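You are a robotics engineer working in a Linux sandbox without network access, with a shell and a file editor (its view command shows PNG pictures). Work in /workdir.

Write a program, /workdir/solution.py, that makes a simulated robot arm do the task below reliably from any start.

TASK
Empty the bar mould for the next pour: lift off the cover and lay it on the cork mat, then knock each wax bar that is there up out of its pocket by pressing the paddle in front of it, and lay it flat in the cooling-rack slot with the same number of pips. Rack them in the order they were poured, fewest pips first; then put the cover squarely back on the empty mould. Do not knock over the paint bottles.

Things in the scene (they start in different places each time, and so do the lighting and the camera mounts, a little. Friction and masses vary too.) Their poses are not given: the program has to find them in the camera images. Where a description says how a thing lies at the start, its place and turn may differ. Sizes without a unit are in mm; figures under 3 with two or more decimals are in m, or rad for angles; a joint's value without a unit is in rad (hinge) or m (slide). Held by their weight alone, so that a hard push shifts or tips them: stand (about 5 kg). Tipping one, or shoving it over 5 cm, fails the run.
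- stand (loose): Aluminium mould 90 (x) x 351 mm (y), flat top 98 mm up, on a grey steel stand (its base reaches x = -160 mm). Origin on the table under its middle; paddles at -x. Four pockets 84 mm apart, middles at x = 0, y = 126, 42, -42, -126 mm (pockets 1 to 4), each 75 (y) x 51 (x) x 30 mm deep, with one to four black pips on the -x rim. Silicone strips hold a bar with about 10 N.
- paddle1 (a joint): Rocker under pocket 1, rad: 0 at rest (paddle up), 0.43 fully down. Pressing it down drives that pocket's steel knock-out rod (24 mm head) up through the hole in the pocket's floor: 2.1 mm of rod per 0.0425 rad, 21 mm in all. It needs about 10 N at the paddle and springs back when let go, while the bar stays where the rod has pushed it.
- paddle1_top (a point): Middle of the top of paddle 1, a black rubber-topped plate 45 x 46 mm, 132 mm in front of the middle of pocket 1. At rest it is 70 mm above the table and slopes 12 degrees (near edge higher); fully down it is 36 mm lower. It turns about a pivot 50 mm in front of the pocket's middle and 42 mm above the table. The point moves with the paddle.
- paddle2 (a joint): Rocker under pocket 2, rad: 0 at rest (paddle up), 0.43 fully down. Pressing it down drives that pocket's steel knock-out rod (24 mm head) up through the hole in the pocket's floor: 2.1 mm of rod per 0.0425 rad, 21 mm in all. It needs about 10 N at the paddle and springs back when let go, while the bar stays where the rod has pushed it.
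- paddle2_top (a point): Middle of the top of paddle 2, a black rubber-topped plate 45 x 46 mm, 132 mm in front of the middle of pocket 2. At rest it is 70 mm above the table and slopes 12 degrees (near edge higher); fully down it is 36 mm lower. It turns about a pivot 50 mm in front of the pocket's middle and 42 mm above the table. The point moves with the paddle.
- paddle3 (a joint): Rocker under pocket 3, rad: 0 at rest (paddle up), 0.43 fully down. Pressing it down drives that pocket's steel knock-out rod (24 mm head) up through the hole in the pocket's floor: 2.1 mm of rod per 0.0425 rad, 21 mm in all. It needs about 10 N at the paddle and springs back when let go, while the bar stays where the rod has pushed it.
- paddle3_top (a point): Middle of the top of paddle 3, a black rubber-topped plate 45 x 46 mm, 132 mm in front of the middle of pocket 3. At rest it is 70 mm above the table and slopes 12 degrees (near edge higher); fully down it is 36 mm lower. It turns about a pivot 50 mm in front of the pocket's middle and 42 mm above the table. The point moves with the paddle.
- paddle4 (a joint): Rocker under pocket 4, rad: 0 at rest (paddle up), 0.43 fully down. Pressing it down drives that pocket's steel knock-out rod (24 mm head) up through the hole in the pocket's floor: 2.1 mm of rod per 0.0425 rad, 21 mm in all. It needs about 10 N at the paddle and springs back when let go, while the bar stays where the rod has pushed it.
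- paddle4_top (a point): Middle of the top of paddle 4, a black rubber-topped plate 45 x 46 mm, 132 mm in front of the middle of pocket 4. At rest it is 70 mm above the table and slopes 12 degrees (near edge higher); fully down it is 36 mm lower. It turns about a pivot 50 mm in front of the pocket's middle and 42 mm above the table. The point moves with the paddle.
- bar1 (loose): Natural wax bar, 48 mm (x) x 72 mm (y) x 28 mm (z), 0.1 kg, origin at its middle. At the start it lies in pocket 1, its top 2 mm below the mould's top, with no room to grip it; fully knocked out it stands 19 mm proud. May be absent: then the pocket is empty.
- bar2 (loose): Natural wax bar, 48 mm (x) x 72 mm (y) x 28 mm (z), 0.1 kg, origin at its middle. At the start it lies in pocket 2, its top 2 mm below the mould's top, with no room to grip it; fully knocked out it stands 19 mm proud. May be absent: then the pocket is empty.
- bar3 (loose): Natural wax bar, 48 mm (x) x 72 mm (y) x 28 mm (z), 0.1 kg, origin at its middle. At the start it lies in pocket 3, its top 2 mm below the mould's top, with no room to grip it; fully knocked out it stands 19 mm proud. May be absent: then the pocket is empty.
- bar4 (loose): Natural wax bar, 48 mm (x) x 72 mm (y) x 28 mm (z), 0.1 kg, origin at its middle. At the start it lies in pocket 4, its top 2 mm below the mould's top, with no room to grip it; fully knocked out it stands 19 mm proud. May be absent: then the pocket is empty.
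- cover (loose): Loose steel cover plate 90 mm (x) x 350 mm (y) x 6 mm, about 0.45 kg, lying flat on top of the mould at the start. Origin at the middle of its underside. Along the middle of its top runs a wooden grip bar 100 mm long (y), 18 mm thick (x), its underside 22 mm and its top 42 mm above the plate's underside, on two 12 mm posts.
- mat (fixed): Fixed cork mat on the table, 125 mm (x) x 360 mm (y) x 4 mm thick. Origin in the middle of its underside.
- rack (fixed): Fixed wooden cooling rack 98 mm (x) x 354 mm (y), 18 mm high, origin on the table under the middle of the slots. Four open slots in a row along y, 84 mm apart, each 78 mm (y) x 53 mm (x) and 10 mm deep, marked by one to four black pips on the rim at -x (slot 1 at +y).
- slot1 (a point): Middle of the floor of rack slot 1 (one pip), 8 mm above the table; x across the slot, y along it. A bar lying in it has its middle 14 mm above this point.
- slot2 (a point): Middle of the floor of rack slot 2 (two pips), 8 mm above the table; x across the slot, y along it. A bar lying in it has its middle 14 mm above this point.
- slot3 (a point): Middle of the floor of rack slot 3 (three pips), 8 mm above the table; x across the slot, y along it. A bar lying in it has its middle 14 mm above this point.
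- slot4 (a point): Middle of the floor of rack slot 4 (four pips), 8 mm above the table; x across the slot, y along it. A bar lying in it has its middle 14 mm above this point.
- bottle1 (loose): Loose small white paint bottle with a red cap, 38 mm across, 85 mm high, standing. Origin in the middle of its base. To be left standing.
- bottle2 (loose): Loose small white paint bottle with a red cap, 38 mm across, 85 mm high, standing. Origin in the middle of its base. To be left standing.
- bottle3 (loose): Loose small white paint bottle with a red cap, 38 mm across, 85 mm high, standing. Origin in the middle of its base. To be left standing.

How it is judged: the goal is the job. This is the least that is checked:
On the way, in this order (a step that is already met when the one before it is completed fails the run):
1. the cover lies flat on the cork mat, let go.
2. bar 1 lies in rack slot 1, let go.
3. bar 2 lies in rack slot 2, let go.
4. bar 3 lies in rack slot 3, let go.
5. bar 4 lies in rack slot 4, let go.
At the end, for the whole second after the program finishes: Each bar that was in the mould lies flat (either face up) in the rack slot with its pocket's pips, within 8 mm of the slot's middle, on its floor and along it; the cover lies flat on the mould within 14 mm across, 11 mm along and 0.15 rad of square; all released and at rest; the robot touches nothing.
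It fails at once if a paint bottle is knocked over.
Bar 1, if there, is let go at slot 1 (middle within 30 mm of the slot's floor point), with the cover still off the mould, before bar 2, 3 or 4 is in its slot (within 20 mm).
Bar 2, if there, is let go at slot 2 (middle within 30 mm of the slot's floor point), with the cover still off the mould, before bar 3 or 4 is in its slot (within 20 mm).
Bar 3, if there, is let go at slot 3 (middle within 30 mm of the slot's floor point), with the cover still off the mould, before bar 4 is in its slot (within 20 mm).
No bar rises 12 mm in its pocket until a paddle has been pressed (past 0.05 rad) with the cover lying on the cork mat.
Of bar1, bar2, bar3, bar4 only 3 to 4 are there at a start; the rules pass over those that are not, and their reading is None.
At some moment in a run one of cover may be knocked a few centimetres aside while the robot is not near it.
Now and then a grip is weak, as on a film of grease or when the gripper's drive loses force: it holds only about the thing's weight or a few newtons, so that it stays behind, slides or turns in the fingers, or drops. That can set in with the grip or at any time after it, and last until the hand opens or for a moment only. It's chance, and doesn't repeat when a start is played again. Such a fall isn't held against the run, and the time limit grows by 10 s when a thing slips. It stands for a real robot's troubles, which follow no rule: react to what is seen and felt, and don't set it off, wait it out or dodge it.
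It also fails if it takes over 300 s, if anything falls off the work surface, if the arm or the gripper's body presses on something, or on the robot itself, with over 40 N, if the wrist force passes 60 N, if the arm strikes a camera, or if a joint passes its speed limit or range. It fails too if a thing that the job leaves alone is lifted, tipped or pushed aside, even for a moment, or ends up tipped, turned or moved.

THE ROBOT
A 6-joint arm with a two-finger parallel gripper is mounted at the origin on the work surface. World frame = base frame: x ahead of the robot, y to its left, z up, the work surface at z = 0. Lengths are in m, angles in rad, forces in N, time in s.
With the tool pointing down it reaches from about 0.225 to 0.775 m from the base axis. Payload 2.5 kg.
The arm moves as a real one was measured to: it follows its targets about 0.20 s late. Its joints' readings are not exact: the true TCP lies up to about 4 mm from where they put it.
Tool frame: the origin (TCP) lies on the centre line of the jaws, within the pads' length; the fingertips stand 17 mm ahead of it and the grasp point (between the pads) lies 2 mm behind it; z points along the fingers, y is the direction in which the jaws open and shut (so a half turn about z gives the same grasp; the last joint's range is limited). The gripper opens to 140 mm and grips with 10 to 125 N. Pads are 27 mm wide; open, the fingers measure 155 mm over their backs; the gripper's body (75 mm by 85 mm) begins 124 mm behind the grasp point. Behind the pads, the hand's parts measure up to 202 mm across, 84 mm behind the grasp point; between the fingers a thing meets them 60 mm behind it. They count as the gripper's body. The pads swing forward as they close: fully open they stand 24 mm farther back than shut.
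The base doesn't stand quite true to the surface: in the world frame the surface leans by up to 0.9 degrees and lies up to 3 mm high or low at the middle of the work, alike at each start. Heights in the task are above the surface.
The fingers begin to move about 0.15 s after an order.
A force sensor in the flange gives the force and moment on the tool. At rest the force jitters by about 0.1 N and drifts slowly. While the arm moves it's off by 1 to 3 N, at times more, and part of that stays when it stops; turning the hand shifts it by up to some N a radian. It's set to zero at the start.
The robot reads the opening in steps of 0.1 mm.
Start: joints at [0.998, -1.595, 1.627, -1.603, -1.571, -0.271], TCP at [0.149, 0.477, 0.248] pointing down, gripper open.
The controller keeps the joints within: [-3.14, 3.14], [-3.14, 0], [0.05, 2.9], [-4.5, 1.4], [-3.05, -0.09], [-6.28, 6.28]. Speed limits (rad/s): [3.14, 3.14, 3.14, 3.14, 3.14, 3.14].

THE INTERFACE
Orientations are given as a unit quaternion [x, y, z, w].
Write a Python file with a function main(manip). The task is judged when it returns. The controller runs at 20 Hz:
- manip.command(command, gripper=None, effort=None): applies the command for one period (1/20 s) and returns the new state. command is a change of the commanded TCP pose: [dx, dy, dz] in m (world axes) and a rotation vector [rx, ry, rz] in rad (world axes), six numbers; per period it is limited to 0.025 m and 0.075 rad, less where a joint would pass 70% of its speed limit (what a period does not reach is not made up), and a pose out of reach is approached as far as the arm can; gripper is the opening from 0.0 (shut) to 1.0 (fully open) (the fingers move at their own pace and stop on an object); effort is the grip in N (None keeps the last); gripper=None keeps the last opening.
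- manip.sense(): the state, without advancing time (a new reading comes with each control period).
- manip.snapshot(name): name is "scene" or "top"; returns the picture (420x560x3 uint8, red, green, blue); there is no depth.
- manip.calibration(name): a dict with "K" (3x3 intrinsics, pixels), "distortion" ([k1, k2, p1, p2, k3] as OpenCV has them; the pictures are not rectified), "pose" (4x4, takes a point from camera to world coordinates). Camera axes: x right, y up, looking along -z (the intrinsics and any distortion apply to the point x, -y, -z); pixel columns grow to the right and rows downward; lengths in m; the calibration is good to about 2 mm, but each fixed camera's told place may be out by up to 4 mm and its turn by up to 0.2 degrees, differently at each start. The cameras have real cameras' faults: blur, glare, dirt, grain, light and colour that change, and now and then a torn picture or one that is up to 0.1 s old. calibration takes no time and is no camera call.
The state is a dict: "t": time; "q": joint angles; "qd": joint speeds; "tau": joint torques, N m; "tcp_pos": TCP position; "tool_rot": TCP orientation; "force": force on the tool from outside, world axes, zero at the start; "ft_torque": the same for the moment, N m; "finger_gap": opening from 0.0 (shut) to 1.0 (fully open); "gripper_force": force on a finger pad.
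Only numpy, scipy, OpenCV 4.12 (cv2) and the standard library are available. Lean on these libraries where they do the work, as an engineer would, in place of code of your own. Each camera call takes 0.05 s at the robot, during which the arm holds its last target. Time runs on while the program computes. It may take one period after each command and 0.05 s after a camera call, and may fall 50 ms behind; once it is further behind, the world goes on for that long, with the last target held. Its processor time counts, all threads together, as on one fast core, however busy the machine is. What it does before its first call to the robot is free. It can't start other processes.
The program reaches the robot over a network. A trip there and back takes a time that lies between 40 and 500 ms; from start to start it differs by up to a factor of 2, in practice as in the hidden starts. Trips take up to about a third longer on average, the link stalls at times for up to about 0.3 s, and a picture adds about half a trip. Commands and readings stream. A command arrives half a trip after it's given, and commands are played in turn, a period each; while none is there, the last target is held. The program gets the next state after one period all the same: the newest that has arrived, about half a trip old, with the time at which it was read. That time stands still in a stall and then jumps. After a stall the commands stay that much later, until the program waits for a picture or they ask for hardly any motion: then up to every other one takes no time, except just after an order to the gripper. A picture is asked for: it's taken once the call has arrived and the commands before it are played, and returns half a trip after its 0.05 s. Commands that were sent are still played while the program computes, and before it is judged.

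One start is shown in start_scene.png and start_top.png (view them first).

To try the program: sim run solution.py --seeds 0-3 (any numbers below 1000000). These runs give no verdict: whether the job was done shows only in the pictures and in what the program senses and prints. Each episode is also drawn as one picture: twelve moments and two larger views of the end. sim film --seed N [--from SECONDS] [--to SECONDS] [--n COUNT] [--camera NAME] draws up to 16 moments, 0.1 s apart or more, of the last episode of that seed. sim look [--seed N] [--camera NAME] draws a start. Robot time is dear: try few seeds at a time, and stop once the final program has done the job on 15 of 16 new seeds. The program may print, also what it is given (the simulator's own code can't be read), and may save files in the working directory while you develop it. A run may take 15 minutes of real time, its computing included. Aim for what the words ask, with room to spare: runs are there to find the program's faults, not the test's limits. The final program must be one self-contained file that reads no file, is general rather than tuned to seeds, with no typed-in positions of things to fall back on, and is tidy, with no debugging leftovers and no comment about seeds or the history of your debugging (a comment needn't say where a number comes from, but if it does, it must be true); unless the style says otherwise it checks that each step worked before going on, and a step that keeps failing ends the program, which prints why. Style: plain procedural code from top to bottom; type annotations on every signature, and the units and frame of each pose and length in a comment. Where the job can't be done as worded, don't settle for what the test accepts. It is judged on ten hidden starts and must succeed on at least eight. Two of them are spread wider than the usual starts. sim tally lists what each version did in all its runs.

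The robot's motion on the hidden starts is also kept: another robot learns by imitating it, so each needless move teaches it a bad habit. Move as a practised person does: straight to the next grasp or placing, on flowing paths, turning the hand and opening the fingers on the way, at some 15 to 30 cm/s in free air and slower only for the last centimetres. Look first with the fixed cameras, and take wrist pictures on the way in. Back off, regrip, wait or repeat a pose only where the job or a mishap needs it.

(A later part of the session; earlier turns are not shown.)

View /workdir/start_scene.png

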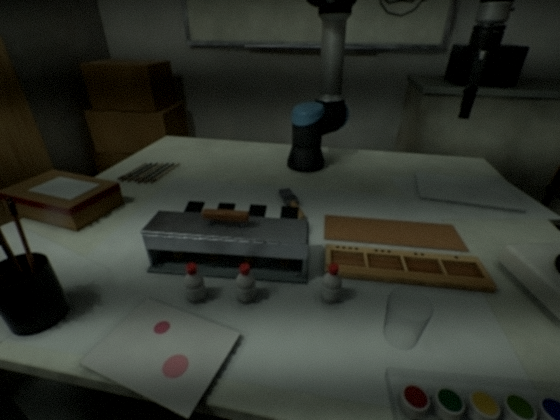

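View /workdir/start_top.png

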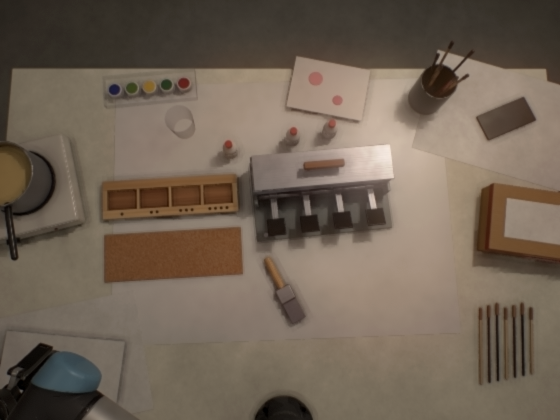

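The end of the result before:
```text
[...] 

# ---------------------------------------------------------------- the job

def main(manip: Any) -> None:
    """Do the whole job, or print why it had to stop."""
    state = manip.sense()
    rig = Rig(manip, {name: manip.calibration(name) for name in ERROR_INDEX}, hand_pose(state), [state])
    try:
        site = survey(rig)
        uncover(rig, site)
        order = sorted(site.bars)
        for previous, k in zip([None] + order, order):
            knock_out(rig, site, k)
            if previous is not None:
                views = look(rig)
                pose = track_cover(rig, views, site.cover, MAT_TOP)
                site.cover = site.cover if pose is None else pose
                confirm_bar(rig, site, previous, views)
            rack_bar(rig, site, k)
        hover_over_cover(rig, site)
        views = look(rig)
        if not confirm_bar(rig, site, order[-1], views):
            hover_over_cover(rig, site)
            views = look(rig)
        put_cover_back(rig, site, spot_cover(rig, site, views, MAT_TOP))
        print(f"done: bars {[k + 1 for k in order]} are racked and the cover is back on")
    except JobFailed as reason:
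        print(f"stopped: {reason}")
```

```bash
cd /workdir && wc -l solution.py && sed -n 1,480p solution.py
```

```bash
cd /workdir && sed -n 481,1000p solution.py; cat dev/plan.txt; sim tally
```

```text
1109 solution.py
"""Empty the wax-bar mould: cover to the mat, bars to the rack in order, cover back on.

Units are m, rad, N and s. A pose is a 4x4 matrix that takes a thing's own frame to the
world (robot base) frame. Things are found by fitting their outlines in the two fixed
cameras. The lean of the table and the errors of the camera mounts are estimated as the
job goes on, from where the cameras disagree and from what the hand touches.
"""
from dataclasses import dataclass, field
from typing import Any, Callable, NamedTuple, Optional, Sequence

import cv2
import numpy as np
from scipy.ndimage import maximum_filter
from scipy.optimize import approx_fprime, least_squares
from scipy.spatial.transform import Rotation

cv2.setNumThreads(1)
Array = np.ndarray

# The things: m, each in its own frame.
ROW = (0.126, 0.042, -0.042, -0.126)  # y of pockets and slots 1 to 4
MOULD_TOP = 0.098
MAT_TOP = 0.004
RACK_TOP = 0.018
SLOT_FLOOR = 0.008
PADDLE_X = -0.132
PADDLE_TOP = 0.070
BAR = (0.048, 0.072, 0.028)  # size of a bar lying flat: across the jaws, along, up
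BAR_ON_SIDE = (0.028, 0.072, 0.048)
BAR_ON_END = (0.048, 0.028, 0.072)
BAR_PROUD = 0.104  # z of a knocked-out bar's middle, mould frame
HANDLE_WIDTH = 0.018
BOTTLE_TOP = 0.085

# The hand: m, N, s.
PERIOD = 0.05
FULL_GAP = 0.140
GAP_PLAY = 0.006  # the opening on a held thing is its width to within this
FINGERTIP = 0.017  # ahead of the TCP, fingers shut
GRIP = 10.0  # light, so that a held thing slides in the pads before it is pressed hard
HAND_DOWN = np.array([[0., 1, 0, 0], [1, 0, 0, 0], [0, 0, -1, 0], [0, 0, 0, 1]])  # jaws along a thing's x
COVER_GRASP = 0.036  # TCP above the cover's underside
BAR_GRASP = 0.0015  # TCP above a bar's top, which puts 14 mm of the pads on it
PADDLE_DOWN = 0.0485  # TCP above the table when the shut fingers hold a paddle at its stop
SENSOR_TO_BAR = 0.37  # force sensor to the underside of a held bar, along the tool
CRUISE = 0.170  # TCP above the table in transit: the load clears the mould and the bottles
FAST, SLOW, CREEP = 0.28, 0.08, 0.025  # m/s
ACCEL = 0.9  # m/s^2
TRIES = 5

# Spread of the set-up errors: table height (m) and two slopes, then for each camera
# its place (m, world) and its turn (rad, world).
ERROR_SPREAD = np.array([0.004, 0.01, 0.01] + 2 * ([0.003] * 3 + [0.002] * 3))
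ERROR_INDEX = {"top": 3, "scene": 9}
WORK_MIDDLE = np.array([0.5, 0.0])  # m, world: middle of the arm's working area
WORK_HALF = (0.25, 0.42)  # m, world: its half size in x and y
CELL = 0.005  # m, of a plan view
BRIGHT, WARM, WAXY = 0, 1, 2  # channels of a view


class JobFailed(Exception):
    """A step kept failing."""


class Part(NamedTuple):
    corners: Array  # m, the thing's frame; the outline is their convex hull
    channel: int
    sign: int  # +1: the channel is higher inside the outline, -1: lower, 0: either


class View(NamedTuple):
    name: str
    matrix: Array  # intrinsics, pixels
    pose: Array  # camera in the world
    channels: Array  # rectified picture as BRIGHT, WARM, WAXY


class Sighting(NamedTuple):
    """A level thing as pixels, so that its pose follows later corrections of the set-up."""
    name: str  # camera
    pixels: Array  # of two marks on the thing's y axis
    mark_height: float  # m, marks above the thing's origin
    height: float  # m, origin above the table


@dataclass
class Rig:
    manip: Any
    cameras: dict
    target: Array  # commanded TCP pose in the world
    states: list  # the readings so far, newest last
    error: Array = field(default_factory=lambda: np.zeros(len(ERROR_SPREAD)))
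    covariance: Array = field(default_factory=lambda: np.diag(ERROR_SPREAD ** 2))


@dataclass
class Site:
    rack: Sighting
    mat: Sighting
    mould: Sighting
    cover_at_start: Sighting
    cover: Array  # last known pose in the world
    caps: Array  # m, world: points on the bottles' red caps
    bare: dict  # camera -> its smoothed WAXY channel while no bar showed
    wax: dict = field(default_factory=dict)  # camera -> the bars' channel values
    bars: dict = field(default_factory=dict)  # pocket index -> last known world pose of the bar's middle
    nudge: Array = field(default_factory=lambda: np.zeros(2))  # m, rack x and y: what it took to enter a slot


# ---------------------------------------------------------------- geometry

def frame(x: float = 0.0, y: float = 0.0, z: float = 0.0, turn: Sequence[float] = (0, 0, 0)) -> Array:
    """Pose from a position (m) and a rotation vector (rad)."""
    pose = np.eye(4)
    pose[:3, :3] = Rotation.from_rotvec(turn).as_matrix()
    pose[:3, 3] = x, y, z
    return pose


def apply(pose: Array, points: Any) -> Array:
    """Points (m) of a pose's own frame, in its parent frame."""
    return np.asarray(points) @ pose[:3, :3].T + pose[:3, 3]


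def relative(base: Array, pose: Array) -> tuple[Array, Array]:
    """Position (m) and rotation vector (rad) of a world pose in the frame of another."""
    local = np.linalg.inv(base) @ pose
    return local[:3, 3], Rotation.from_matrix(local[:3, :3]).as_rotvec()


def moved(pose: Array, shift: Any) -> Array:
    """A world pose moved by a vector (m, world axes)."""
    result = pose.copy()
    result[:3, 3] += shift
    return result


def yaw_of(pose: Array) -> float:
    """Heading (rad, world) of a pose's x axis."""
    return float(np.arctan2(pose[1, 0], pose[0, 0]))


def table_z(error: Array, point: Array) -> float:
    """World z (m) of the table under a world point."""
    return float(error[0] + error[1:3] @ (point[:2] - WORK_MIDDLE))


def height_of(error: Array, pose: Array) -> float:
    """Height (m) of a world pose above the table."""
    return pose[2, 3] - table_z(error, pose[:3, 3])


def level_pose(error: Array, point: Array, height: float, yaw: float) -> Array:
    """World pose parallel to the table, a height (m) above it, at a world point's x and y."""
    lean = frame(point[0], point[1], table_z(error, point) + height, (error[2], -error[1], 0))
    return lean @ frame(turn=(0, 0, yaw))


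def box(middle: Sequence[float], size: Sequence[float], slope: float = 0.0) -> Array:
    """Corners (m, the thing's frame) of a box that falls by a slope along x."""
    corners = np.array([[i, j, k] for i in (-.5, .5) for j in (-.5, .5) for k in (-.5, .5)]) * size
    corners[:, 2] -= slope * corners[:, 0]
    return corners + middle


RACK = [Part(box((0, y, RACK_TOP), (0.053, 0.078, 0)), BRIGHT, -1) for y in ROW]
RACK += [Part(box((0, 0, RACK_TOP / 2), (0.098, 0.354, RACK_TOP)), WARM, 1)]
MAT = [Part(box((0, 0, MAT_TOP / 2), (0.125, 0.360, MAT_TOP)), WARM, 1)]
PADDLES = [Part(box((PADDLE_X, y, PADDLE_TOP), (0.044, 0.046, 0), 0.21), BRIGHT, -1) for y in ROW]
HANDLE = [Part(box((0, 0, 0.033), (0.016, 0.097, 0.015)), WARM, 1)]  # its rounded edges do not show
PLATE = box((0, 0, 0.003), (0.090, 0.350, 0.006))
COVER = HANDLE + [Part(PLATE, WARM, -1)]  # the plate shows where it lies on cork or wood
COVER_ANYWHERE = HANDLE + [Part(PLATE, BRIGHT, 0)]


# ---------------------------------------------------------------- seeing

def camera_pose(rig: Rig, name: str, error: Array) -> Array:
    """A camera's world pose, corrected by its part of the set-up errors."""
    told, own = np.asarray(rig.cameras[name]["pose"]), error[ERROR_INDEX[name]:][:6]
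    pose = moved(told, own[:3])
    pose[:3, :3] = Rotation.from_rotvec(own[3:]).as_matrix() @ told[:3, :3]
    return pose


def look(rig: Rig, names: Sequence[str] = ("top", "scene")) -> list[View]:
    """Take pictures, balanced on the table, which fills most of their middle."""
    views = []
    for name, picture in [(name, rig.manip.snapshot(name)) for name in names]:
        matrix = np.asarray(rig.cameras[name]["K"])
        rgb = cv2.undistort(picture, matrix, np.asarray(rig.cameras[name]["distortion"])).astype(np.float32)
        rgb /= np.percentile(rgb[110:330:4, 100:460:4].reshape(-1, 3), 60, axis=0).astype(np.float32) + 1
        red, green, blue = cv2.split(rgb)
        light = (red + green + blue) / 3 + 0.15
        yellow = (2 * green - red - blue) / np.maximum(red - blue, 0.3 * light)  # wax against wood, lit or shaded
        channels = cv2.merge([np.log(light), (red - blue) / light, 0.5 * yellow])
        views.append(View(name, matrix, camera_pose(rig, name, rig.error), channels))
    return views


def project(view: View, points: Array) -> Array:
    """Pixels of world points (m)."""
    local = (points - view.pose[:3, 3]) @ view.pose[:3, :3] * (1, -1, -1)
    return local[..., :2] / local[..., 2:] * np.diag(view.matrix)[:2] + view.matrix[:2, 2]


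def sample(image: Array, pixels: Array) -> Array:
    """An image's values on a two-dimensional array of pixels."""
    return cv2.remap(image, pixels.astype(np.float32), None, cv2.INTER_CUBIC, borderMode=cv2.BORDER_REPLICATE)


def cast(rig: Rig, name: str, pixels: Array, height: float, error: Array) -> Array:
    """World points (m) where the rays of some pixels are a height (m) above the table."""
    matrix, pose = np.asarray(rig.cameras[name]["K"]), camera_pose(rig, name, error)
    flat = (pixels - matrix[:2, 2]) / np.diag(matrix)[:2]
    rays = np.column_stack([flat[:, 0], -flat[:, 1], -np.ones(len(flat))]) @ pose[:3, :3].T
    reach = (height - height_of(error, pose)) / (rays[:, 2] - rays[:, :2] @ error[1:3])
    return pose[:3, 3] + reach[:, None] * rays


def sight(rig: Rig, view: View, pose: Array, mark_height: float) -> Sighting:
    """Record a level world pose by two marks at the height (m, own frame) of its features."""
    marks = apply(pose, [(0, ROW[0], mark_height), (0, ROW[-1], mark_height)])
    return Sighting(view.name, project(view, marks), mark_height, height_of(rig.error, pose))


def locate(rig: Rig, seen: Sighting, error: Optional[Array] = None) -> Array:
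    """World pose of a sighted thing, given the set-up errors (by default the best known)."""
    error = rig.error if error is None else error
    height = seen.height + seen.mark_height
    left, right = cast(rig, seen.name, seen.pixels, height, error)
    yaw = np.arctan2(right[0] - left[0], left[1] - right[1])
    return level_pose(error, (left + right) / 2, height, yaw) @ frame(z=-seen.mark_height)


def plan_grid(half: Array) -> Array:
    """Points (m) of a plan view that reaches a number of cells each way in x and y from its middle."""
    return CELL * np.dstack(np.mgrid[-half[0]:half[0] + 1, -half[1]:half[1] + 1, 0:1][..., 0])


def peaks(rig: Rig, scores: Array, middle: Array, height: float, yaws: Array, count: int) -> list[Array]:
    """Level world poses, a height (m) above the table, at the best peaks of scores by yaw and by
    cell of a plan view about a world point (m)."""
    best = scores.max(0)
    cells = np.argwhere(best == maximum_filter(best, 9))
    cells = cells[np.argsort(-best[tuple(cells.T)])[:count]]
    return [level_pose(rig.error, middle[:2] + CELL * (cell - np.array(best.shape) // 2), height,
                       yaws[scores[:, cell[0], cell[1]].argmax()]) for cell in cells]


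def search(rig: Rig, view: View, model: list[Part], middle: Array, half: Sequence[float], height: float,
           yaws: Array, count: int = 1) -> list[Array]:
    """Rough level world poses of a model, best first, a height (m) above the table and within middle +- half
    (m, world): its edges are correlated with a plan view of the picture at each part's height."""
    groups: dict = {}
    for part in model:
        low, high = part.corners.min(0), part.corners.max(0)
        group = groups.setdefault((round(float(high[2] + low[2]) / 2, 3), part.channel), [])
        for axis in (0, 1):
            for edge, inward in ((low, 1), (high, -1)):
                along = np.arange(low[1 - axis] + CELL / 2, high[1 - axis], CELL)
                rows = np.zeros((len(along), 2, 2))  # place on the edge, and the gradient expected there
                rows[:, 0, axis], rows[:, 0, 1 - axis] = edge[axis], along
                rows[:, 1, axis] = inward * part.sign / np.sqrt(len(along))  # short edges count too
                group.extend(rows)
    scores = 0
    for (z, channel), rows in groups.items():
        turned = np.array([np.array(rows) @ frame(turn=(0, 0, yaw))[:2, :2].T for yaw in yaws])
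        pad = np.ceil(abs(turned[:, :, 0]).max((0, 1)) / CELL).astype(int)
        grid = plan_grid(np.ceil(np.array(half) / CELL).astype(int) + pad)
        points = apply(level_pose(rig.error, middle, height + z, 0.0), grid)
        plan = sample(view.channels[..., channel], project(view, points))
        slope = np.dstack([cv2.Sobel(plan, -1, 0, 1), cv2.Sobel(plan, -1, 1, 0)])
        slope /= np.linalg.norm(slope, axis=2, keepdims=True) + 0.5
        templates = np.zeros((len(yaws), *(2 * pad + 1), 2), np.float32)
        for template, edges in zip(templates, turned):
            np.add.at(template, tuple((np.round(edges[:, 0] / CELL).astype(int) + pad).T), edges[:, 1])
        scores = scores + np.array([cv2.matchTemplate(slope, template, cv2.TM_CCORR) for template in templates])
    return peaks(rig, scores, middle, height, yaws, count)


def find_edges(view: View, pose: Array, model: list[Part], reach: float) -> tuple[Array, ...]:
    """Look within a reach (pixels) for the outline of a model at a world pose. For each sample:
    its point (m, own frame), outward normal, channel, distance to the edge (pixels), weight."""
    rows = []
    for part in model:
        pixels = project(view, apply(pose, part.corners))
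        hull = cv2.convexHull(pixels.astype(np.float32), returnPoints=False)[:, 0]
        for a, b in zip(hull, np.roll(hull, -1)):
            side = pixels[b] - pixels[a]
            length = np.hypot(*side)
            if length > 5:
                normal = np.array([side[1], -side[0]]) / length
                normal *= np.sign(normal @ (pixels[a] - pixels.mean(0)))
                share = np.linspace(2 / length, 1 - 2 / length, max(2, int(length / 3)))[:, None]
                points = part.corners[a] + share * (part.corners[b] - part.corners[a])
                rows.append(np.hstack([points, np.tile([*normal, part.channel, part.sign], (len(points), 1))]))
    table = np.vstack(rows)
    points, normals, channel, sign = table[:, :3], table[:, 3:5], table[:, 5].astype(int), table[:, 6:]
    index, steps = np.arange(len(table)), np.arange(-reach - 1, reach + 1.1, 0.5)
    lines = project(view, apply(pose, points))[:, None] + steps[:, None] * normals[:, None]
    sideways = (normals[:, ::-1] * (1, -1))[:, None]
    profile = np.mean([sample(view.channels, lines + k * sideways)[index, :, channel] for k in (-1, 0, 1)], 0)
    fall = profile[:, :-4] - profile[:, 4:]
    fall = np.where(sign == 0, abs(fall), sign * fall)
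    peak = np.clip(fall.argmax(1), 1, fall.shape[1] - 2)
    before, top, after = (fall[index, peak + k] for k in (-1, 0, 1))
    found = (top >= before) & (top >= after) & (top > 0.03)
    distance = steps[peak + 2] + 0.25 * (before - after) / np.minimum(before - 2 * top + after, -1e-6)
    return points, normals, channel, np.where(found, distance, 0), np.where(found, np.minimum(top / 0.12, 1), 0)


def refine(views: list[View], pose: Array, model: list[Part], free: Sequence[int] = (0, 1, 5)) -> Array:
    """Fit a model's world pose to the edges, over some of x, y, z, rx, ry, rz of its own frame.
    Blur swells or shrinks an outline, so each channel of each view has that as a further unknown."""
    units = np.diag([0.003] * 3 + [0.03] * 3)[list(free)]  # m and rad: steps of about a pixel
    nudges = [frame(*unit[:3], unit[3:]) for unit in 0.01 * units]
    for reach in (4, 3, 2):
        prior = np.diag([0.2] * len(units) + [1.5] * (3 * len(views)))
        rows, wanted = [prior], [np.zeros(len(prior))]
        for i, view in enumerate(views):
            points, normals, channel, distance, weight = find_edges(view, pose, model, reach)
            pixels = project(view, apply(pose, points))
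            motion = [100 * ((project(view, apply(pose @ n, points)) - pixels) * normals).sum(1) for n in nudges]
            swell = np.eye(3 * len(views))[3 * i + channel]
            rows.append(weight[:, None] * np.column_stack([*motion, swell]))
            wanted.append(weight * distance)
        matrix, vector = np.vstack(rows), np.concatenate(wanted)
        fit = least_squares(lambda v: matrix @ v - vector, np.linalg.lstsq(matrix, vector)[0], lambda v: matrix.copy(),
                            loss="cauchy", f_scale=reach / 4, max_nfev=8)
        change = fit.x[:len(units)] @ units
        pose = pose @ frame(*change[:3], change[3:])
    return pose


def support(view: View, pose: Array, model: list[Part]) -> float:
    """The share of a model's outline, at a world pose, that shows in a view."""
    *_, distance, weight = find_edges(view, pose, model, 3)
    swell = np.clip(np.median(distance), -1, 1)
    return float(np.mean(weight * (abs(distance - swell) < 1.3)))


def face_colour(view: View, pose: Array) -> Array:
    """Median channels over the middle of the top of a flat bar with a given world pose."""
    grid = np.dstack(np.mgrid[-0.016:0.016:7j, -0.028:0.028:11j, 0:1][..., 0]) + (0, 0, BAR[2] / 2)
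    return np.median(sample(view.channels, project(view, apply(pose, grid))).reshape(-1, 3), axis=0)


# ---------------------------------------------------------------- learning the set-up errors

def learn(rig: Rig, misfit: Callable[[Array], Any], spread: Any) -> None:
    """Kalman update of the set-up errors from a misfit (m) that should be zero within a spread.
    An implausible misfit, as after a slip or a knock, is ignored."""
    value = np.atleast_1d(misfit(rig.error))
    slope = np.atleast_2d(approx_fprime(rig.error, misfit, 1e-5))
    inverse = np.linalg.inv(slope @ rig.covariance @ slope.T + np.eye(len(value)) * np.square(spread))
    if value @ inverse @ value < 12 + 2 * len(value):
        gain = rig.covariance @ slope.T @ inverse
        rig.error = rig.error - gain @ value
        rig.covariance = rig.covariance - gain @ slope @ rig.covariance


def sight_in_both(rig: Rig, views: list[View], pose: Array, model: list[Part], mark_height: float) -> Sighting:
    """Sight a level thing near a world pose from above, and learn from how the scene view differs."""
    pose = level_pose(rig.error, pose[:3, 3], 0.0, yaw_of(pose))
    top, scene = (view._replace(pose=camera_pose(rig, view.name, rig.error)) for view in views)
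    pose = refine([top], pose, model)
    other = refine([scene], refine([scene], pose, model), model)
    first, second = sight(rig, top, pose, mark_height), sight(rig, scene, other, mark_height)

    def disagreement(error: Array) -> Array:
        shift, turn = relative(locate(rig, first, error), locate(rig, second, error))
        return np.array([shift[0], shift[1], turn[2] * ROW[0]])

    if support(scene, other, model) > 0.5:
        learn(rig, disagreement, (0.002, 0.001, 0.0006))
    return first


# ---------------------------------------------------------------- finding the things

def survey(rig: Rig) -> Site:
    """Find the rack, the mat, the mould and its cover before the arm moves."""
    yaws = np.arange(-0.6, 0.61, 0.05)
    for _ in range(TRIES):
        views = look(rig)
        top = views[0]
        poses = [refine([top], search(rig, top, model, WORK_MIDDLE, WORK_HALF, 0.0, yaws)[0], model)
                 for model in (RACK, MAT, PADDLES)]
        if min(support(top, pose, model) for pose, model in zip(poses, (RACK, MAT, PADDLES))) < 0.45:
            continue
        rack = sight_in_both(rig, views, poses[0], RACK, RACK_TOP)
        mat = sight_in_both(rig, views, poses[1], MAT, MAT_TOP)
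        top = top._replace(pose=camera_pose(rig, "top", rig.error))
        mould = refine([top], level_pose(rig.error, poses[2][:3, 3], 0.0, yaw_of(poses[2])), PADDLES)
        cover = track_cover(rig, [top], mould, MOULD_TOP)
        if cover is not None:
            bare = {view.name: cv2.GaussianBlur(view.channels[..., WAXY], (0, 0), 1.5) for view in views}
            red = np.argwhere((bare["top"] < -0.25) & (top.channels[..., WARM] > 0.3))[:, ::-1]
            return Site(rack, mat, sight(rig, top, mould, PADDLE_TOP), sight(rig, top, cover, COVER_GRASP), cover,
                        cast(rig, "top", red, BOTTLE_TOP, rig.error), bare)
    raise JobFailed("could not find the rack, the mat, the mould and its cover")


def track_cover(rig: Rig, views: list[View], last: Array, height: float) -> Optional[Array]:
    """World pose of the cover lying level, a height (m) above the table, within some centimetres of its last
    world pose, if it shows there. The scene camera alone is trusted only to say that it has not moved."""
    last = level_pose(rig.error, last[:3, 3], height, yaw_of(last))
    yaws = yaw_of(last) + np.arange(-0.4, 0.41, 0.08)
    on_mat = height < RACK_TOP
    model = COVER if on_mat else HANDLE
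    for view in views:
        pose = search(rig, view, model, last[:3, 3], (0.11, 0.11), height, yaws)[0]
        if view.name == "top":
            pose = refine([view], pose, HANDLE)
            if support(view, pose, HANDLE) > 0.75:
                return pose
        elif lies_at(refine([view], pose, model), last, (0.016, 0.01, 1) if on_mat else (0.01, 0.007, 1), 0.11):
            return last
    return None


def find_cover(rig: Rig, near: Array) -> Array:
    """Clear the view and find the world pose of a cover that fell or slid near a world point (m).
    The top camera gives the ray to its grip bar, the scene camera how far along it and at what slant."""
    def shown(pose: Array) -> float:
        return sum(support(view, pose, model) for view in views for model in (HANDLE, COVER_ANYWHERE))

    stand_clear(rig, near)
    for _ in range(TRIES):
        views = top, scene = look(rig)
        fits = []
        for rough in search(rig, top, HANDLE, near, (0.2, 0.3), 0.05, np.arange(-0.9, 0.91, 0.1), 5):
            rough = refine([top], rough, HANDLE)
            if support(top, rough, HANDLE) < 0.6:
                continue
            pixel = project(top, apply(rough, [(0, 0, COVER_GRASP)]))
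            guesses = [level_pose(rig.error, cast(rig, "top", pixel, height, rig.error)[0], height, yaw_of(rough))
                       @ frame(turn=(slant, 0, 0)) @ frame(z=-COVER_GRASP)
                       for height in COVER_GRASP + np.arange(0, 0.115, 0.007) for slant in np.arange(-0.3, 0.31, 0.15)]
            for guess in sorted(guesses, key=lambda pose: -support(scene, pose, HANDLE))[:3]:
                fits.append(refine(views, refine(views, guess, HANDLE, (0, 1, 2, 3, 5)), COVER_ANYWHERE, range(6)))
        if fits and shown(max(fits, key=shown)) > 2.0:
            return square_up(rig, max(fits, key=shown))
    raise JobFailed("lost sight of the cover")


def square_up(rig: Rig, pose: Array) -> Array:
    """A fitted world pose without its slight tilts: they are mostly noise, and the jaws right a thing about y."""
    level = level_pose(rig.error, pose[:3, 3], height_of(rig.error, pose), yaw_of(pose))
    turn = relative(level, pose)[1]
    return level @ frame(turn=turn * (abs(turn) > (0.06, 0.3, 0.0)))


def find_bars(rig: Rig, site: Site) -> None:
    """See which pockets of the open mould hold a bar, and fix the mould's pose by the bars."""
    for _ in range(TRIES):
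        views = look(rig)
        mould = locate(rig, site.mould)
        poses = [mould @ frame(0, y, MOULD_TOP - 0.002 - BAR[2] / 2) for y in ROW]
        colours = np.array([[face_colour(view, pose) for pose in poses] for view in views])
        warmth = colours[..., WARM] - colours[..., WARM].min(1, keepdims=True).clip(max=0.0)
        filled = np.flatnonzero((warmth / warmth.max(1, keepdims=True).clip(min=0.25)).max(0) > 0.45)
        if len(filled) >= 3:
            model = [Part(box((0, ROW[k], MOULD_TOP - 0.002), (*BAR[:2], 0)), WARM, 1) for k in filled]
            site.mould = sight_in_both(rig, views, mould, model, MOULD_TOP - 0.002)
            site.bars = {int(k): poses[k] for k in filled}
            site.wax = {view.name: np.median(row[filled], axis=0) for view, row in zip(views, colours)}
            return
    raise JobFailed("could not make out the bars in the mould")


def bar_model(size: Sequence[float]) -> list[Part]:
    """A bar of a size (m) about its middle: a waxy outline and a top that is bright."""
    return [Part(box((0, 0, 0), size), WAXY, 1), Part(box((0, 0, size[2] / 2), (*size[:2], 0)), BRIGHT, 1)]


def silhouette(view: View, pose: Array, size: Sequence[float]) -> Array:
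    """Mask of the pixels covered by a box of a size (m) at a world pose."""
    hull = cv2.convexHull(project(view, apply(pose, box((0, 0, 0), size))).astype(np.float32))
```

```text
    return cv2.fillConvexPoly(np.zeros(view.channels.shape[:2], np.uint8), hull.round().astype(np.int32), 1) > 0


def wax_map(view: View, site: Site, k: int) -> Array:
    """Per pixel: 1 for wax that can only be bar k, 0 for wax where another bar lies, -1 for no wax."""
    smooth, wax = cv2.GaussianBlur(view.channels, (0, 0), 1.2), site.wax[view.name]
    behind = np.clip(site.bare[view.name], 0, 0.8 * wax[WAXY])
    is_wax = (smooth[..., WAXY] > (wax[WAXY] + behind) / 2) & (smooth[..., WARM] > 0.4 * wax[WARM])
    values = np.where(is_wax, 1, -1).astype(np.float32)
    for other, pose in site.bars.items():
        if other != k:
            values[is_wax & silhouette(view, pose, np.add(BAR, 0.004))] = 0
    return values


def ground(rig: Rig, site: Site, points: Array) -> Array:
    """Height (m) above the table of the mould, the paddles, the rack or the grip bar under world points (m)."""
    mould, heights = locate(rig, site.mould), np.zeros(points.shape[:-1])
    for pose, half, height in ((locate(rig, site.rack), (0.049, 0.177), RACK_TOP),
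                               (site.cover, (0.009, 0.05), MAT_TOP + 0.042),
                               (mould @ frame(-0.1), (0.056, 0.15), PADDLE_TOP), (mould, (0.045, 0.176), MOULD_TOP)):
        heights[np.all(abs(apply(np.linalg.inv(pose), points)[..., :2]) < half, axis=-1)] = height
    return heights


def room_at(rig: Rig, site: Site, points: Array) -> float:
    """The least level distance (m) from world points (m) to the mould or a bottle."""
    outside = abs(apply(np.linalg.inv(locate(rig, site.mould)), points)[:, :2]) - (0.045, 0.176)
    to_caps = np.linalg.norm(points[:, None, :2] - site.caps[:, :2], axis=2)
    return min(np.linalg.norm(outside.clip(min=0), axis=1).min(), to_caps.min(initial=1.0) - 0.01)


def guess_bar(rig: Rig, site: Site, top: View, wax: Array, near: Array, size: Sequence[float], base: float) -> Array:
    """The level world pose that best covers the wax near a world point (m), for a bar of a size (m) whose
    underside is a height `base` (m) above the table, in places where something could bear it there."""
    points = apply(level_pose(rig.error, near, base + size[2], 0.0), plan_grid(np.array([40, 50])))
    plan, yaws, scores = sample(wax, project(top, points)), np.arange(-1.5, 1.6, 0.2), []
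    for yaw in yaws:
        local = abs(plan_grid(np.array([9, 9])) @ frame(turn=(0, 0, yaw))[:3, :2])
        template = np.clip((np.divide(size[:2], 2) - local) / CELL + 0.5, 0, 1).prod(2)
        scores.append(cv2.filter2D(plan, -1, template.astype(np.float32)))
    unborne = abs(base + 0.005 - ground(rig, site, points)) > 0.026
    return peaks(rig, np.array(scores) - 1e3 * unborne, near, base + size[2] / 2, yaws, 1)[0]


def find_bar(rig: Rig, site: Site, k: int, near: Array) -> tuple[Array, Sequence[float]]:
    """Clear the view and find bar k near a world point (m): its middle's world pose, its size as it lies."""
    def overlap(fit: tuple[Array, Sequence[float]]) -> float:
        score = 0.0
        for view, wax in zip(views, maps):
            inside, around = silhouette(view, *fit), silhouette(view, fit[0], (0.1, 0.1, 0.08))
            hits = np.count_nonzero(wax[inside] > 0)
            score += hits / (np.count_nonzero(wax[inside] < 0) + np.count_nonzero(wax[around] > 0) + 30)
        return score

    stand_clear(rig, near)
    for _ in range(TRIES):
        views = look(rig)
        maps = [wax_map(view, site, k) for view in views]
        fits = [(guess_bar(rig, site, views[0], maps[0], near, size, base), size)
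                for size in (BAR, BAR_ON_SIDE, BAR_ON_END) for base in (0.0, 0.014, 0.055, 0.07, 0.085, 0.098)]
        fits = [(refine(views, pose, bar_model(size), range(6)), size)
                for pose, size in sorted(fits, key=overlap)[-6:]]
        pose, size = max(fits, key=lambda fit: overlap(fit) + support(views[0], fit[0], bar_model(fit[1])) / 2)
        if overlap((pose, size)) > 0.4:
            return square_up(rig, pose), size
    raise JobFailed(f"lost sight of bar {k + 1}")


def slot_pose(rig: Rig, site: Site, k: int, error: Optional[Array] = None) -> Array:
    """World pose of the middle of a bar lying in slot k."""
    return locate(rig, site.rack, error) @ frame(0, ROW[k], SLOT_FLOOR + BAR[2] / 2)


def lies_at(pose: Array, goal: Array, shift: Sequence[float], yaw: float) -> bool:
    """Whether a world pose is within x, y, z (m, goal frame) and a yaw (rad) of a goal's world pose."""
    offset, turn = relative(goal, pose)
    return bool(np.all(abs(offset) < shift) and abs(turn[2]) < yaw)


def shows_in_slot(rig: Rig, site: Site, k: int, views: list[View]) -> bool:
    """Whether pictures, of which the arm may block one, show bar k filling its slot."""
    slot = slot_pose(rig, site, k)
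    for view in views:
        face = silhouette(view, slot @ frame(z=BAR[2] / 2), (BAR[0] - 0.012, BAR[1] - 0.012, 0))
        if np.mean(wax_map(view, site, k)[face] > 0) > 0.6:
            return True
    return False


# ---------------------------------------------------------------- moving

def hand_pose(state: dict) -> Array:
    """The TCP's world pose in a reading."""
    return frame(*state["tcp_pos"], Rotation.from_quat(state["tool_rot"]).as_rotvec())


def gap(rig: Rig) -> float:
    """The newest opening of the fingers (m)."""
    return rig.states[-1]["finger_gap"] * FULL_GAP


def step(rig: Rig, pose: Array, opening: Optional[float] = None) -> dict:
    """Command a TCP world pose, and perhaps an opening (m), for one period."""
    turn = Rotation.from_matrix(pose[:3, :3] @ rig.target[:3, :3].T).as_rotvec()
    change = [*(pose[:3, 3] - rig.target[:3, 3]), *turn]
    order = {} if opening is None else {"gripper": opening / FULL_GAP, "effort": GRIP}
    rig.states.append(rig.manip.command(change, **order))
    rig.target = pose
    return rig.states[-1]


def plan_path(start: Array, legs: list[tuple[Array, float]]) -> list[tuple[Array, int]]:
    """A smooth path through legs of (TCP world pose, speed in m/s), the corners between two fast legs
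    rounded: for each period, the pose and the index of its leg."""
    arm = 0.22  # m: a turn counts as the path of a point this far from its axis
    knots = np.array([[*pose[:3, 3], *arm * relative(start, pose)[1]] for pose in [start] + [leg[0] for leg in legs]])
    lengths = np.linalg.norm(np.diff(knots, axis=0), axis=1)
    kept = np.flatnonzero(lengths > 1e-4)
    if not len(kept):
        return []
    speeds = [legs[i][1] for i in kept]
    rounded = [False] + [a == b == FAST for a, b in zip(speeds, speeds[1:])] + [False]
    cuts = [(knots[i + 1] - knots[i]) * min(0.08 / lengths[i], 1 / max(rounded[n] + rounded[n + 1], 1))
            for n, i in enumerate(kept)]
    share = np.linspace(0, 1, 41)[1:, None]
    points, leg_of = [knots[:1]], [kept[0]]
    for n, i in enumerate(kept):
        begin, end = knots[i] + rounded[n] * cuts[n], knots[i + 1] - rounded[n + 1] * cuts[n]
        if np.linalg.norm(end - begin) > 1e-6:
            points.append(begin + share * (end - begin))
            leg_of += [i] * len(share)
        if rounded[n + 1]:
            points.append(knots[i + 1] - (1 - share) ** 2 * cuts[n] + share ** 2 * cuts[n + 1])
            leg_of += [i] * (len(share) // 2) + [kept[n + 1]] * (len(share) // 2)
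    points = np.vstack(points)
    strides = np.diff(points, axis=0)
    stride = np.linalg.norm(strides, axis=1)
    bend = np.linalg.norm(np.diff(strides / stride[:, None], axis=0), axis=1) / np.maximum(stride[1:], stride[:-1])
    speed = np.minimum([legs[i][1] for i in leg_of], np.r_[0, np.sqrt(1.5 * ACCEL / (bend + 1e-9)), 0])
    for i in range(len(stride)):
        speed[i + 1] = min(speed[i + 1], np.sqrt(speed[i] ** 2 + 2 * ACCEL * stride[i]))
    for i in reversed(range(len(stride))):
        speed[i] = min(speed[i], np.sqrt(speed[i + 1] ** 2 + 2 * ACCEL * stride[i]))
    times = np.r_[0, np.cumsum(2 * stride / (speed[1:] + speed[:-1]))]
    ticks = np.linspace(0, times[-1], int(np.ceil(times[-1] / PERIOD)) + 1)[1:]
    path = []
    for row, at in zip(np.column_stack([np.interp(ticks, times, axis) for axis in points.T]),
                       np.searchsorted(times, ticks)):
        pose = start @ frame(turn=row[3:] / arm)
        pose[:3, 3] = row[:3]
        path.append((pose, int(leg_of[at])))
    return path


def follow(rig: Rig, legs: list[tuple[Array, float]], opening: Optional[float] = None, from_leg: int = 0,
           held: float = 0.0) -> bool:
    """Move through legs of (TCP world pose, speed), ordering an opening (m) from one leg on.
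    Stops and returns False if a thing of width `held` (m) leaves the fingers."""
    for pose, leg in plan_path(rig.target, legs):
        if leg >= from_leg and opening is not None:
            step(rig, pose, opening)
            opening = None
        else:
            step(rig, pose)
        if gap(rig) < held - GAP_PLAY:
            return False
    return True


def backed(pose: Array, distance: float) -> Array:
    """A TCP world pose drawn back along the fingers by a distance (m)."""
    return pose @ frame(z=-distance)


def travel(rig: Rig, goal: Array, rise: float = 0.0, sink: float = 0.0, opening: Optional[float] = None,
           held: float = 0.0, cruise: float = CRUISE) -> bool:
    """Up to a cruising height (m above the table), across and down to a TCP world pose in one arc, slow and
    straight for the first `rise` and the last `sink` (m). The fingers go to an opening (m) once up.
    Returns False if a thing of width `held` (m) is lost on the way."""
    def raised(pose: Array) -> Array:
        return moved(pose, (0, 0, max(cruise - height_of(rig.error, pose), 0.0)))

    low = height_of(rig.error, rig.target) < cruise - 0.005
    out, over = backed(rig.target, rise * low), backed(goal, sink)
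    legs = [(out, SLOW), (raised(out), FAST), (raised(over), FAST), (over, FAST), (goal, SLOW)]
    if np.linalg.norm(over[:2, 3] - out[:2, 3]) < 0.015 and over[2, 3] < out[2, 3]:
        legs[1] = legs[2] = (out, FAST)
    return follow(rig, legs, opening, 2, held)


def catch_up(rig: Rig, within: float) -> None:
    """Hold the target until the TCP is reported within a distance (m) of it; failing that, go on from where it is."""
    for _ in range(30):
        if np.linalg.norm(step(rig, rig.target)["tcp_pos"] - rig.target[:3, 3]) < within:
            return
    rig.target = hand_pose(rig.states[-1])


def stand_clear(rig: Rig, point: Array) -> None:
    """Draw the hand back to where the arm hides nothing near a world point (m) from the top camera."""
    spot = np.array([0.30, -0.06] if point[1] > 0 else [0.25, 0.20])  # m, world: beside the arm's own base
    travel(rig, level_pose(rig.error, spot, CRUISE, 0.0) @ HAND_DOWN, rise=0.01)
    catch_up(rig, 0.02)


def feel(rig: Rig, goal: Array, threshold: float = 6.0, lead: float = 0.004,
         idle: Optional[Array] = None) -> Optional[Array]:
    """Creep straight to a TCP world pose. Returns the TCP's world pose if the hand is pushed up by a threshold (N)
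    over the `idle` force (N, world axes), or None on arrival. The command never leads the reported pose by
    more than `lead` (m), so a late reading cannot drive the hand hard into anything."""
    idle = idle_force(rig) if idle is None else idle
    stalled = 0
    for _ in range(500):
        state = rig.states[-1]
        if state["force"][2] - idle[2] > threshold:
            return hand_pose(state)
        if np.linalg.norm(goal[:3, 3] - state["tcp_pos"]) < 0.001:
            return None
        if stalled > 30:  # the controller cut some commands short: go on from where the arm is
            rig.target, stalled = hand_pose(state), 0
        way = goal[:3, 3] - rig.target[:3, 3]
        slack = lead - np.linalg.norm(rig.target[:3, 3] - state["tcp_pos"])
        stride = float(np.clip(slack, 0, min(CREEP * PERIOD, np.linalg.norm(way))))
        stalled = stalled + 1 if stride < 2e-5 else 0
        step(rig, moved(rig.target, way * stride / max(np.linalg.norm(way), 1e-9)))
    raise JobFailed("the arm does not get to where it is sent")


def idle_force(rig: Rig) -> Array:
    """The force reading (N, world axes) of the last half second, spent in free air."""
    return np.median([state["force"] for state in rig.states[-10:]], axis=0)


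def feel_down_to(rig: Rig, grasp: Array, opening: float, distance: float) -> None:
    """Bring fingers with an opening (m) to an uncertain TCP world pose, feeling the way over a last distance (m)."""
    travel(rig, backed(grasp, distance), 0.012, 0.012, opening)
    touch = feel(rig, grasp, threshold=4.0, lead=0.002)
    if touch is not None:
        step(rig, backed(touch, 0.0025))
        rest(rig, 4)


def let_go(rig: Rig, width: float) -> Array:
    """Open the fingers after a mishap. Returns the TCP's world pose when they last held a thing of a width (m)."""
    recent = rig.states[-30:]
    last = next((state for state in reversed(recent) if state["gripper_force"] > 1
                 and state["finger_gap"] * FULL_GAP > width - GAP_PLAY), recent[-1])
    release(rig, max(width, gap(rig)) + 0.02)
    return hand_pose(last)


def stayed_behind(grasp: Array, lost_at: Array, depth: float) -> bool:
    """Whether fingers that gripped a depth (m) of a thing, at one TCP world pose, only slid off it by another."""
    shift = relative(grasp, lost_at)[0]
    return bool(np.hypot(*shift[:2]) < 0.006 and 0.003 < -shift[2] < depth + 0.005)


def grip(rig: Rig, width: float) -> bool:
    """Shut the fingers; whether they come to rest on something about a width (m) across."""
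    step(rig, rig.target, 0.0)
    for _ in range(40):
        before, now = rig.states[-1], step(rig, rig.target)
        still = now["t"] > before["t"] and abs(now["finger_gap"] - before["finger_gap"]) * FULL_GAP < 0.0005
        if gap(rig) < width - GAP_PLAY or (gap(rig) < width + GAP_PLAY and still and now["gripper_force"] > 1):
            break
    return abs(gap(rig) - width) < GAP_PLAY


def release(rig: Rig, opening: float, touch: Optional[Array] = None) -> None:
    """Take the pressure off a touch and open the fingers to an opening (m)."""
    ease = 0.0 if touch is None else max(touch[2, 3] - rig.target[2, 3], 0.0)
    step(rig, moved(rig.target, (0, 0, ease)), opening)
    for _ in range(4):
        step(rig, rig.target)


def rest(rig: Rig, periods: int) -> None:
    """Hold the target."""
    for _ in range(periods):
        step(rig, rig.target)


# ---------------------------------------------------------------- the cover

def cover_grasp(cover: Array) -> Array:
    """TCP world pose that holds the cover, at a world pose, by its grip bar."""
    return cover @ frame(z=COVER_GRASP) @ HAND_DOWN


def hover_over_cover(rig: Rig, site: Site) -> None:
    """Bring the open hand over the cover's last known place."""
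    travel(rig, backed(cover_grasp(site.cover), 0.045), rise=0.01, opening=0.06)


def carry_cover(rig: Rig, site: Site, goal: Array, level: bool) -> Optional[Array]:
    """Take the cover from its known pose, where it may or may not lie level, and lay it at a world pose,
    picking it up again if it slips. Returns the touch with which it landed, or None after a slip."""
    put = cover_grasp(goal)
    for attempt in range(TRIES):
        grasp = cover_grasp(site.cover)
        if level:
            close = np.linalg.norm(grasp[:2, 3] - rig.target[:2, 3]) < 0.1
            travel(rig, grasp, sink=0.02, opening=0.06, cruise=height_of(rig.error, grasp) + 0.045 if close else CRUISE)
        else:
            feel_down_to(rig, grasp, 0.05, 0.026)
        if grip(rig, HANDLE_WIDTH) and travel(rig, backed(put, 0.006), 0.022, 0.012, held=HANDLE_WIDTH):
            touch = feel(rig, backed(put, -0.012), lead=0.0035)
            if gap(rig) > HANDLE_WIDTH - GAP_PLAY:
                release(rig, 0.05, touch)
                site.cover = goal
                return None if attempt else touch
        print("the cover slipped out; taking it again")
        lost_at = let_go(rig, HANDLE_WIDTH)
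        if not (level and stayed_behind(grasp, lost_at, 0.023)):
            site.cover, level = find_cover(rig, lost_at[:3, 3]), False
    raise JobFailed("the cover kept slipping")


def spot_cover(rig: Rig, site: Site, views: list[View], height: float) -> bool:
    """Update the pose of the cover, expected level at a height (m) above the table, from pictures. If it has
    moved, look again until it is at rest, standing clear if need be. Returns whether it does lie level there."""
    for _ in range(TRIES):
        last = site.cover
        pose = track_cover(rig, views, last, height)
        site.cover = find_cover(rig, last[:3, 3]) if pose is None else pose
        level = level_pose(rig.error, site.cover[:3, 3], height, yaw_of(site.cover))
        shift, turn = relative(level, site.cover)
        if abs(shift[2]) > 0.008 or np.linalg.norm(turn) > 0.07:
            return False
        if lies_at(site.cover, last, (0.006, 0.006, 0.015), 0.1):
            return True
        views = look(rig, ["top"])
    return False


def learn_from_cover(rig: Rig, site: Site, top: View, landed: Array, taken: Optional[Array]) -> None:
    """The cover lies on the mat where the hand left it (TCP world pose `landed`): centred between the jaws,
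    and as far along them as when it was first picked up (TCP world pose `taken`, if it came straight here)."""
    laid = sight(rig, top, refine([top], site.cover, COVER), 0.02)
    learn(rig, lambda e: relative(landed, locate(rig, laid, e))[0][1], 0.0012)
    if taken is not None:
        learn(rig, lambda e: (relative(landed, locate(rig, laid, e))[0]
                              - relative(taken, locate(rig, site.cover_at_start, e))[0])[[0, 2]], 0.001)


def uncover(rig: Rig, site: Site) -> None:
    """Lay the cover on the mat and see which bars are there; ends over the first one's paddle."""
    hover_over_cover(rig, site)
    level = spot_cover(rig, site, look(rig, ["scene"]), MOULD_TOP)
    taken = cover_grasp(site.cover) if level else None
    for _ in range(TRIES):
        goal = locate(rig, site.mat) @ frame(z=MAT_TOP)
        touch = carry_cover(rig, site, goal, level)
        if not site.bars:
            find_bars(rig, site)
        hover_over_paddle(rig, site, min(site.bars))
        views = look(rig, ["top"])
        level = spot_cover(rig, site, views, MAT_TOP)
        if lies_at(site.cover, goal, (0.015, 0.015, 0.012), 0.1):
            if touch is not None:
                learn_from_cover(rig, site, views[0], touch, taken)
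            return
        print("the cover is not squarely on the mat; laying it again")
        taken = None
    raise JobFailed("the cover does not stay on the mat")


def put_cover_back(rig: Rig, site: Site, level: bool) -> None:
    """Lay the cover on the mould, lift the hand off and check that it lies square."""
    for _ in range(TRIES):
        goal = locate(rig, site.mould) @ frame(z=MOULD_TOP)
        carry_cover(rig, site, goal, level)
        follow(rig, [(backed(cover_grasp(goal), 0.06), FAST)])
        catch_up(rig, 0.02)
        level = spot_cover(rig, site, look(rig, ["scene"]), MOULD_TOP)
        if level and lies_at(site.cover, goal, (0.008, 0.007, 0.008), 0.08):
            return
        print("the cover is not square on the mould; laying it again")
    raise JobFailed("the cover does not lie square on the mould")


# ---------------------------------------------------------------- the bars

def paddle_pose(rig: Rig, site: Site, k: int) -> Array:
    """TCP world pose that holds paddle k at its stop."""
    return locate(rig, site.mould) @ frame(PADDLE_X, ROW[k], PADDLE_DOWN) @ HAND_DOWN


def hover_over_paddle(rig: Rig, site: Site, k: int) -> None:
    """Bring the shut fingers just over paddle k."""
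    travel(rig, backed(paddle_pose(rig, site, k), 0.05), rise=0.012, opening=0.0)


def knock_out(rig: Rig, site: Site, k: int) -> None:
    """Press paddle k until its stop is felt, and ease off."""
    for _ in range(TRIES):
        down = paddle_pose(rig, site, k)
        at_table = np.r_[1, down[:2, 3] - WORK_MIDDLE]
        doubt = np.sqrt(at_table @ rig.covariance[:3, :3] @ at_table)  # m, of the table's height there
        margin = 0.002 + 2 * doubt
        idle = idle_force(rig)
        travel(rig, backed(down, margin), rise=0.012 if gap(rig) > 0.01 else 0.0, sink=0.042 - margin, opening=0.0)
        touch = feel(rig, backed(down, -0.015), threshold=15.0, lead=0.003, idle=idle)
        if touch is not None and abs(touch[2, 3] - down[2, 3]) < 0.004 + 4 * doubt:
            step(rig, moved(rig.target, (0, 0, touch[2, 3] - rig.target[2, 3])))
            learn(rig, lambda e: height_of(e, touch) - PADDLE_DOWN, 0.001)
            site.bars[k] = locate(rig, site.mould) @ frame(0, ROW[k], BAR_PROUD)
            return
        print(f"paddle {k + 1} did not go down to its stop; pressing again")
        follow(rig, [(backed(down, 0.06), FAST)])
        rest(rig, 12)
    raise JobFailed(f"paddle {k + 1} does not go down to its stop")


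def bar_grasp(pose: Array, size: Sequence[float]) -> Array:
    """TCP world pose that holds a bar, of a size (m) and with its middle at a world pose, by its top."""
    return pose @ frame(z=size[2] / 2 + BAR_GRASP) @ HAND_DOWN


def take_from_pocket(rig: Rig, site: Site, k: int) -> bool:
    """Grip knocked-out bar k. The fingers close gently, and the first to touch shows where the bar is."""
    def bar_at(error: Array) -> Array:
        return locate(rig, site.mould, error) @ frame(0, ROW[k], BAR_PROUD)

    opening = BAR[0] + 0.016
    travel(rig, bar_grasp(bar_at(rig.error), BAR), sink=0.02, opening=opening)
    begun, idle = len(rig.states), idle_force(rig)
    for width in np.arange(opening, BAR[0] - 0.002, -0.0014):
        step(rig, rig.target, width)
    if not grip(rig, BAR[0]):
        return False
    states = rig.states[begun:]
    first = next((i for i, state in enumerate(states) if state["gripper_force"] > 0.25), 0)
    before, after = (states[i]["finger_gap"] * FULL_GAP for i in (first - 1, first))
    if first and before - after < 0.003:
        push = (states[-1]["force"] - idle) @ rig.target[:3, 1]
        offset = max(after - BAR[0], 0.0) / 2 * np.clip(push, -1, 1)  # m, along the jaws
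        learn(rig, lambda e: relative(rig.target, bar_at(e))[0][1] - offset, 0.0007)
        step(rig, rig.target @ frame(y=offset))
    return True


def jaw_line(pose: Array, reach: float) -> Array:
    """World points (m) along the x axis of a world pose, a reach (m) each way."""
    return apply(pose, np.linspace(-reach, reach, 9)[:, None] * (1, 0, 0))


def feel_top(rig: Rig, site: Site, pose: Array, size: Sequence[float]) -> Array:
    """Correct the world pose of a bar of a size (m) by touching its top with the shut fingers; ends just over it."""
    facing = max((pose, pose @ frame(turn=(0, 0, -np.copysign(np.pi / 2, yaw_of(pose))))),
                 key=lambda way: min(room_at(rig, site, jaw_line(way, 0.03)), 0.025))
    on_top = facing @ frame(z=size[2] / 2 + FINGERTIP) @ HAND_DOWN
    under = ground(rig, site, jaw_line(facing, 0.012)).max() + FINGERTIP - height_of(rig.error, on_top)
    travel(rig, backed(on_top, 0.012 + max(under, 0.0)), 0.012, 0.012, 0.0)
    touch = feel(rig, backed(on_top, -0.025), threshold=3.0, lead=0.002)
    follow(rig, [(backed(on_top if touch is None else touch, 0.008), SLOW)])
    if touch is None:
        return pose
    ray = pose[:3, 3] - camera_pose(rig, "top", rig.error)[:3, 3]
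    return moved(pose, ray / ray[2] * (touch[2, 3] - on_top[2, 3]))


def drag_clear(rig: Rig, site: Site, pose: Array) -> bool:
    """If a flat bar (world pose) lies on the table too near the mould or a bottle to be gripped, drag it
    out under the shut fingers, which are just over it. Returns whether it was dragged."""
    if height_of(rig.error, pose) > 0.02 or room_at(rig, site, jaw_line(pose, 0.05)) > 0.02:
        return False
    mould, least = locate(rig, site.mould), min(room_at(rig, site, pose[None, :3, 3]) - 0.002, 0.04)
    for distance in np.arange(0.03, 0.16, 0.01):
        for angle in np.arange(8) * np.pi / 4:
            shift = mould[:3, :2] @ (np.cos(angle), np.sin(angle)) * distance
            way = pose[:3, 3] + np.linspace(0, 1, 12)[:, None] * shift
            swept = np.vstack([way + corner for corner in box((0, 0, 0), BAR)[::2] @ pose[:3, :3].T])
            if (room_at(rig, site, way) > least and np.mean(ground(rig, site, swept) > 0) < 0.1
                    and room_at(rig, site, jaw_line(moved(pose, shift), 0.05)) > 0.028):
                rest(rig, 10)
                touch = feel(rig, backed(rig.target, -0.015), lead=0.0015)
                if touch is not None:
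                    pressing = backed(touch, -0.0005)
                    follow(rig, [(pressing, SLOW), (moved(pressing, shift), SLOW / 2)])
                    rest(rig, 6)
                return True
    return False


def off_the_rim(states: list[dict], idle: Array, hand: Array) -> Array:
    """Step (m, x and y of the TCP world pose `hand`) away from the side on which a held bar was borne,
    told by the moment in the readings of one touch."""
    wrenches = np.array([[*state["force"], *state["ft_torque"]] for state in states])
    pressed = wrenches[:, 2] - idle[2] > 3
    free = np.median(wrenches[np.argsort(wrenches[:, 2])[:max(np.sum(~pressed), 1)]], axis=0)
    force, torque = (wrenches[pressed].mean(0) - free).reshape(2, 3) @ hand[:3, :3]
    torque = torque - np.cross((0, 0, SENSOR_TO_BAR), force)
    borne = np.array([torque[1], -torque[0]]) / (BAR[1], BAR[0])
    return -0.003 * borne / np.linalg.norm(borne)


def lay_in_slot(rig: Rig, site: Site, k: int) -> Optional[Array]:
    """Carry the held flat bar to slot k and lower it in, edging it off the rim if it lands there.
    Returns the TCP's world pose at the touch on the slot's floor, or None if there was none. Does not let go."""
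    depth = RACK_TOP - SLOT_FLOOR
    down = bar_grasp(slot_pose(rig, site, k) @ frame(*site.nudge), BAR)
    if not travel(rig, backed(down, depth + 0.005), 0.02, 0.012, held=BAR[0]):
        return None
    idle, aside = idle_force(rig), None
    for _ in range(4):
        begun = len(rig.states) - 1
        # A bar that has met the rim may hang tilted, and has to be pressed level.
        touch = feel(rig, backed(down, -0.008), threshold=4.0 if aside is None else 12.0, idle=idle)
        if touch is None or gap(rig) < BAR[0] - GAP_PLAY:
            return None
        above = touch[2, 3] - down[2, 3]
        if above < (0.0045 if aside is None else 0.002):
            return touch
        print(f"bar {k + 1} met the rim; edging it in")
        lifted = backed(down, above + 0.002)
        step(rig, lifted)
        catch_up(rig, 0.001)
        if aside is None or above > depth - 0.003:
{'cover':{0:.35,2:.5},'off':{0:(.005,0),1:(0,-.005),2:(-.003,.005),3:(.007,.006)}}
version 1, dev/cap.py: 4 runs, on seeds 0-3; peak wrist force 0 N, highest fall 0 mm, largest shift of a thing to be left alone 0 mm
version 2, dev/cap.py: 16 runs, on seeds 4-19; peak wrist force 0 N, highest fall 0 mm, largest shift of a thing to be left alone 0 mm
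version 3, dev/e1.py: 1 runs, on seeds 6; peak wrist force 62 N, highest fall 0 mm, largest shift of a thing to be left alone 0 mm
version 4, dev/e1.py: 1 runs, on seeds 6; peak wrist force 52 N, highest fall 1 mm, largest shift of a thing to be left alone 0 mm
version 5, dev/e1.py: 1 runs, on seeds 7; peak wrist force 31 N, highest fall 1 mm, largest shift of a thing to be left alone 0 mm
version 6, dev/rec.py: 2 runs, on seeds 6-7; peak wrist force 38 N, highest fall 1 mm, largest shift of a thing to be left alone 0 mm
version 7, dev/rec.py: 2 runs, on seeds 0-1; peak wrist force 40 N, highest fall 1 mm, largest shift of a thing to be left alone 0 mm
version 8, dev/rec.py: 4 runs, on seeds 2-5; peak wrist force 43 N, highest fall 0 mm, largest shift of a thing to be left alone 0 mm
version 9, dev/rec.py: 4 runs, on seeds 2-5; peak wrist force 62 N, highest fall 82 mm, largest shift of a thing to be left alone 4 mm
version 10, dev/rec.py: 3 runs, on seeds 2-3,5; peak wrist force 41 N, highest fall 90 mm, largest shift of a thing to be left alone 0 mm
version 11, dev/rec.py: 8 runs, on seeds 8-15; peak wrist force 61 N, highest fall 0 mm, largest shift of a thing to be left alone 63 mm
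The program as it stands hasn't run.
```

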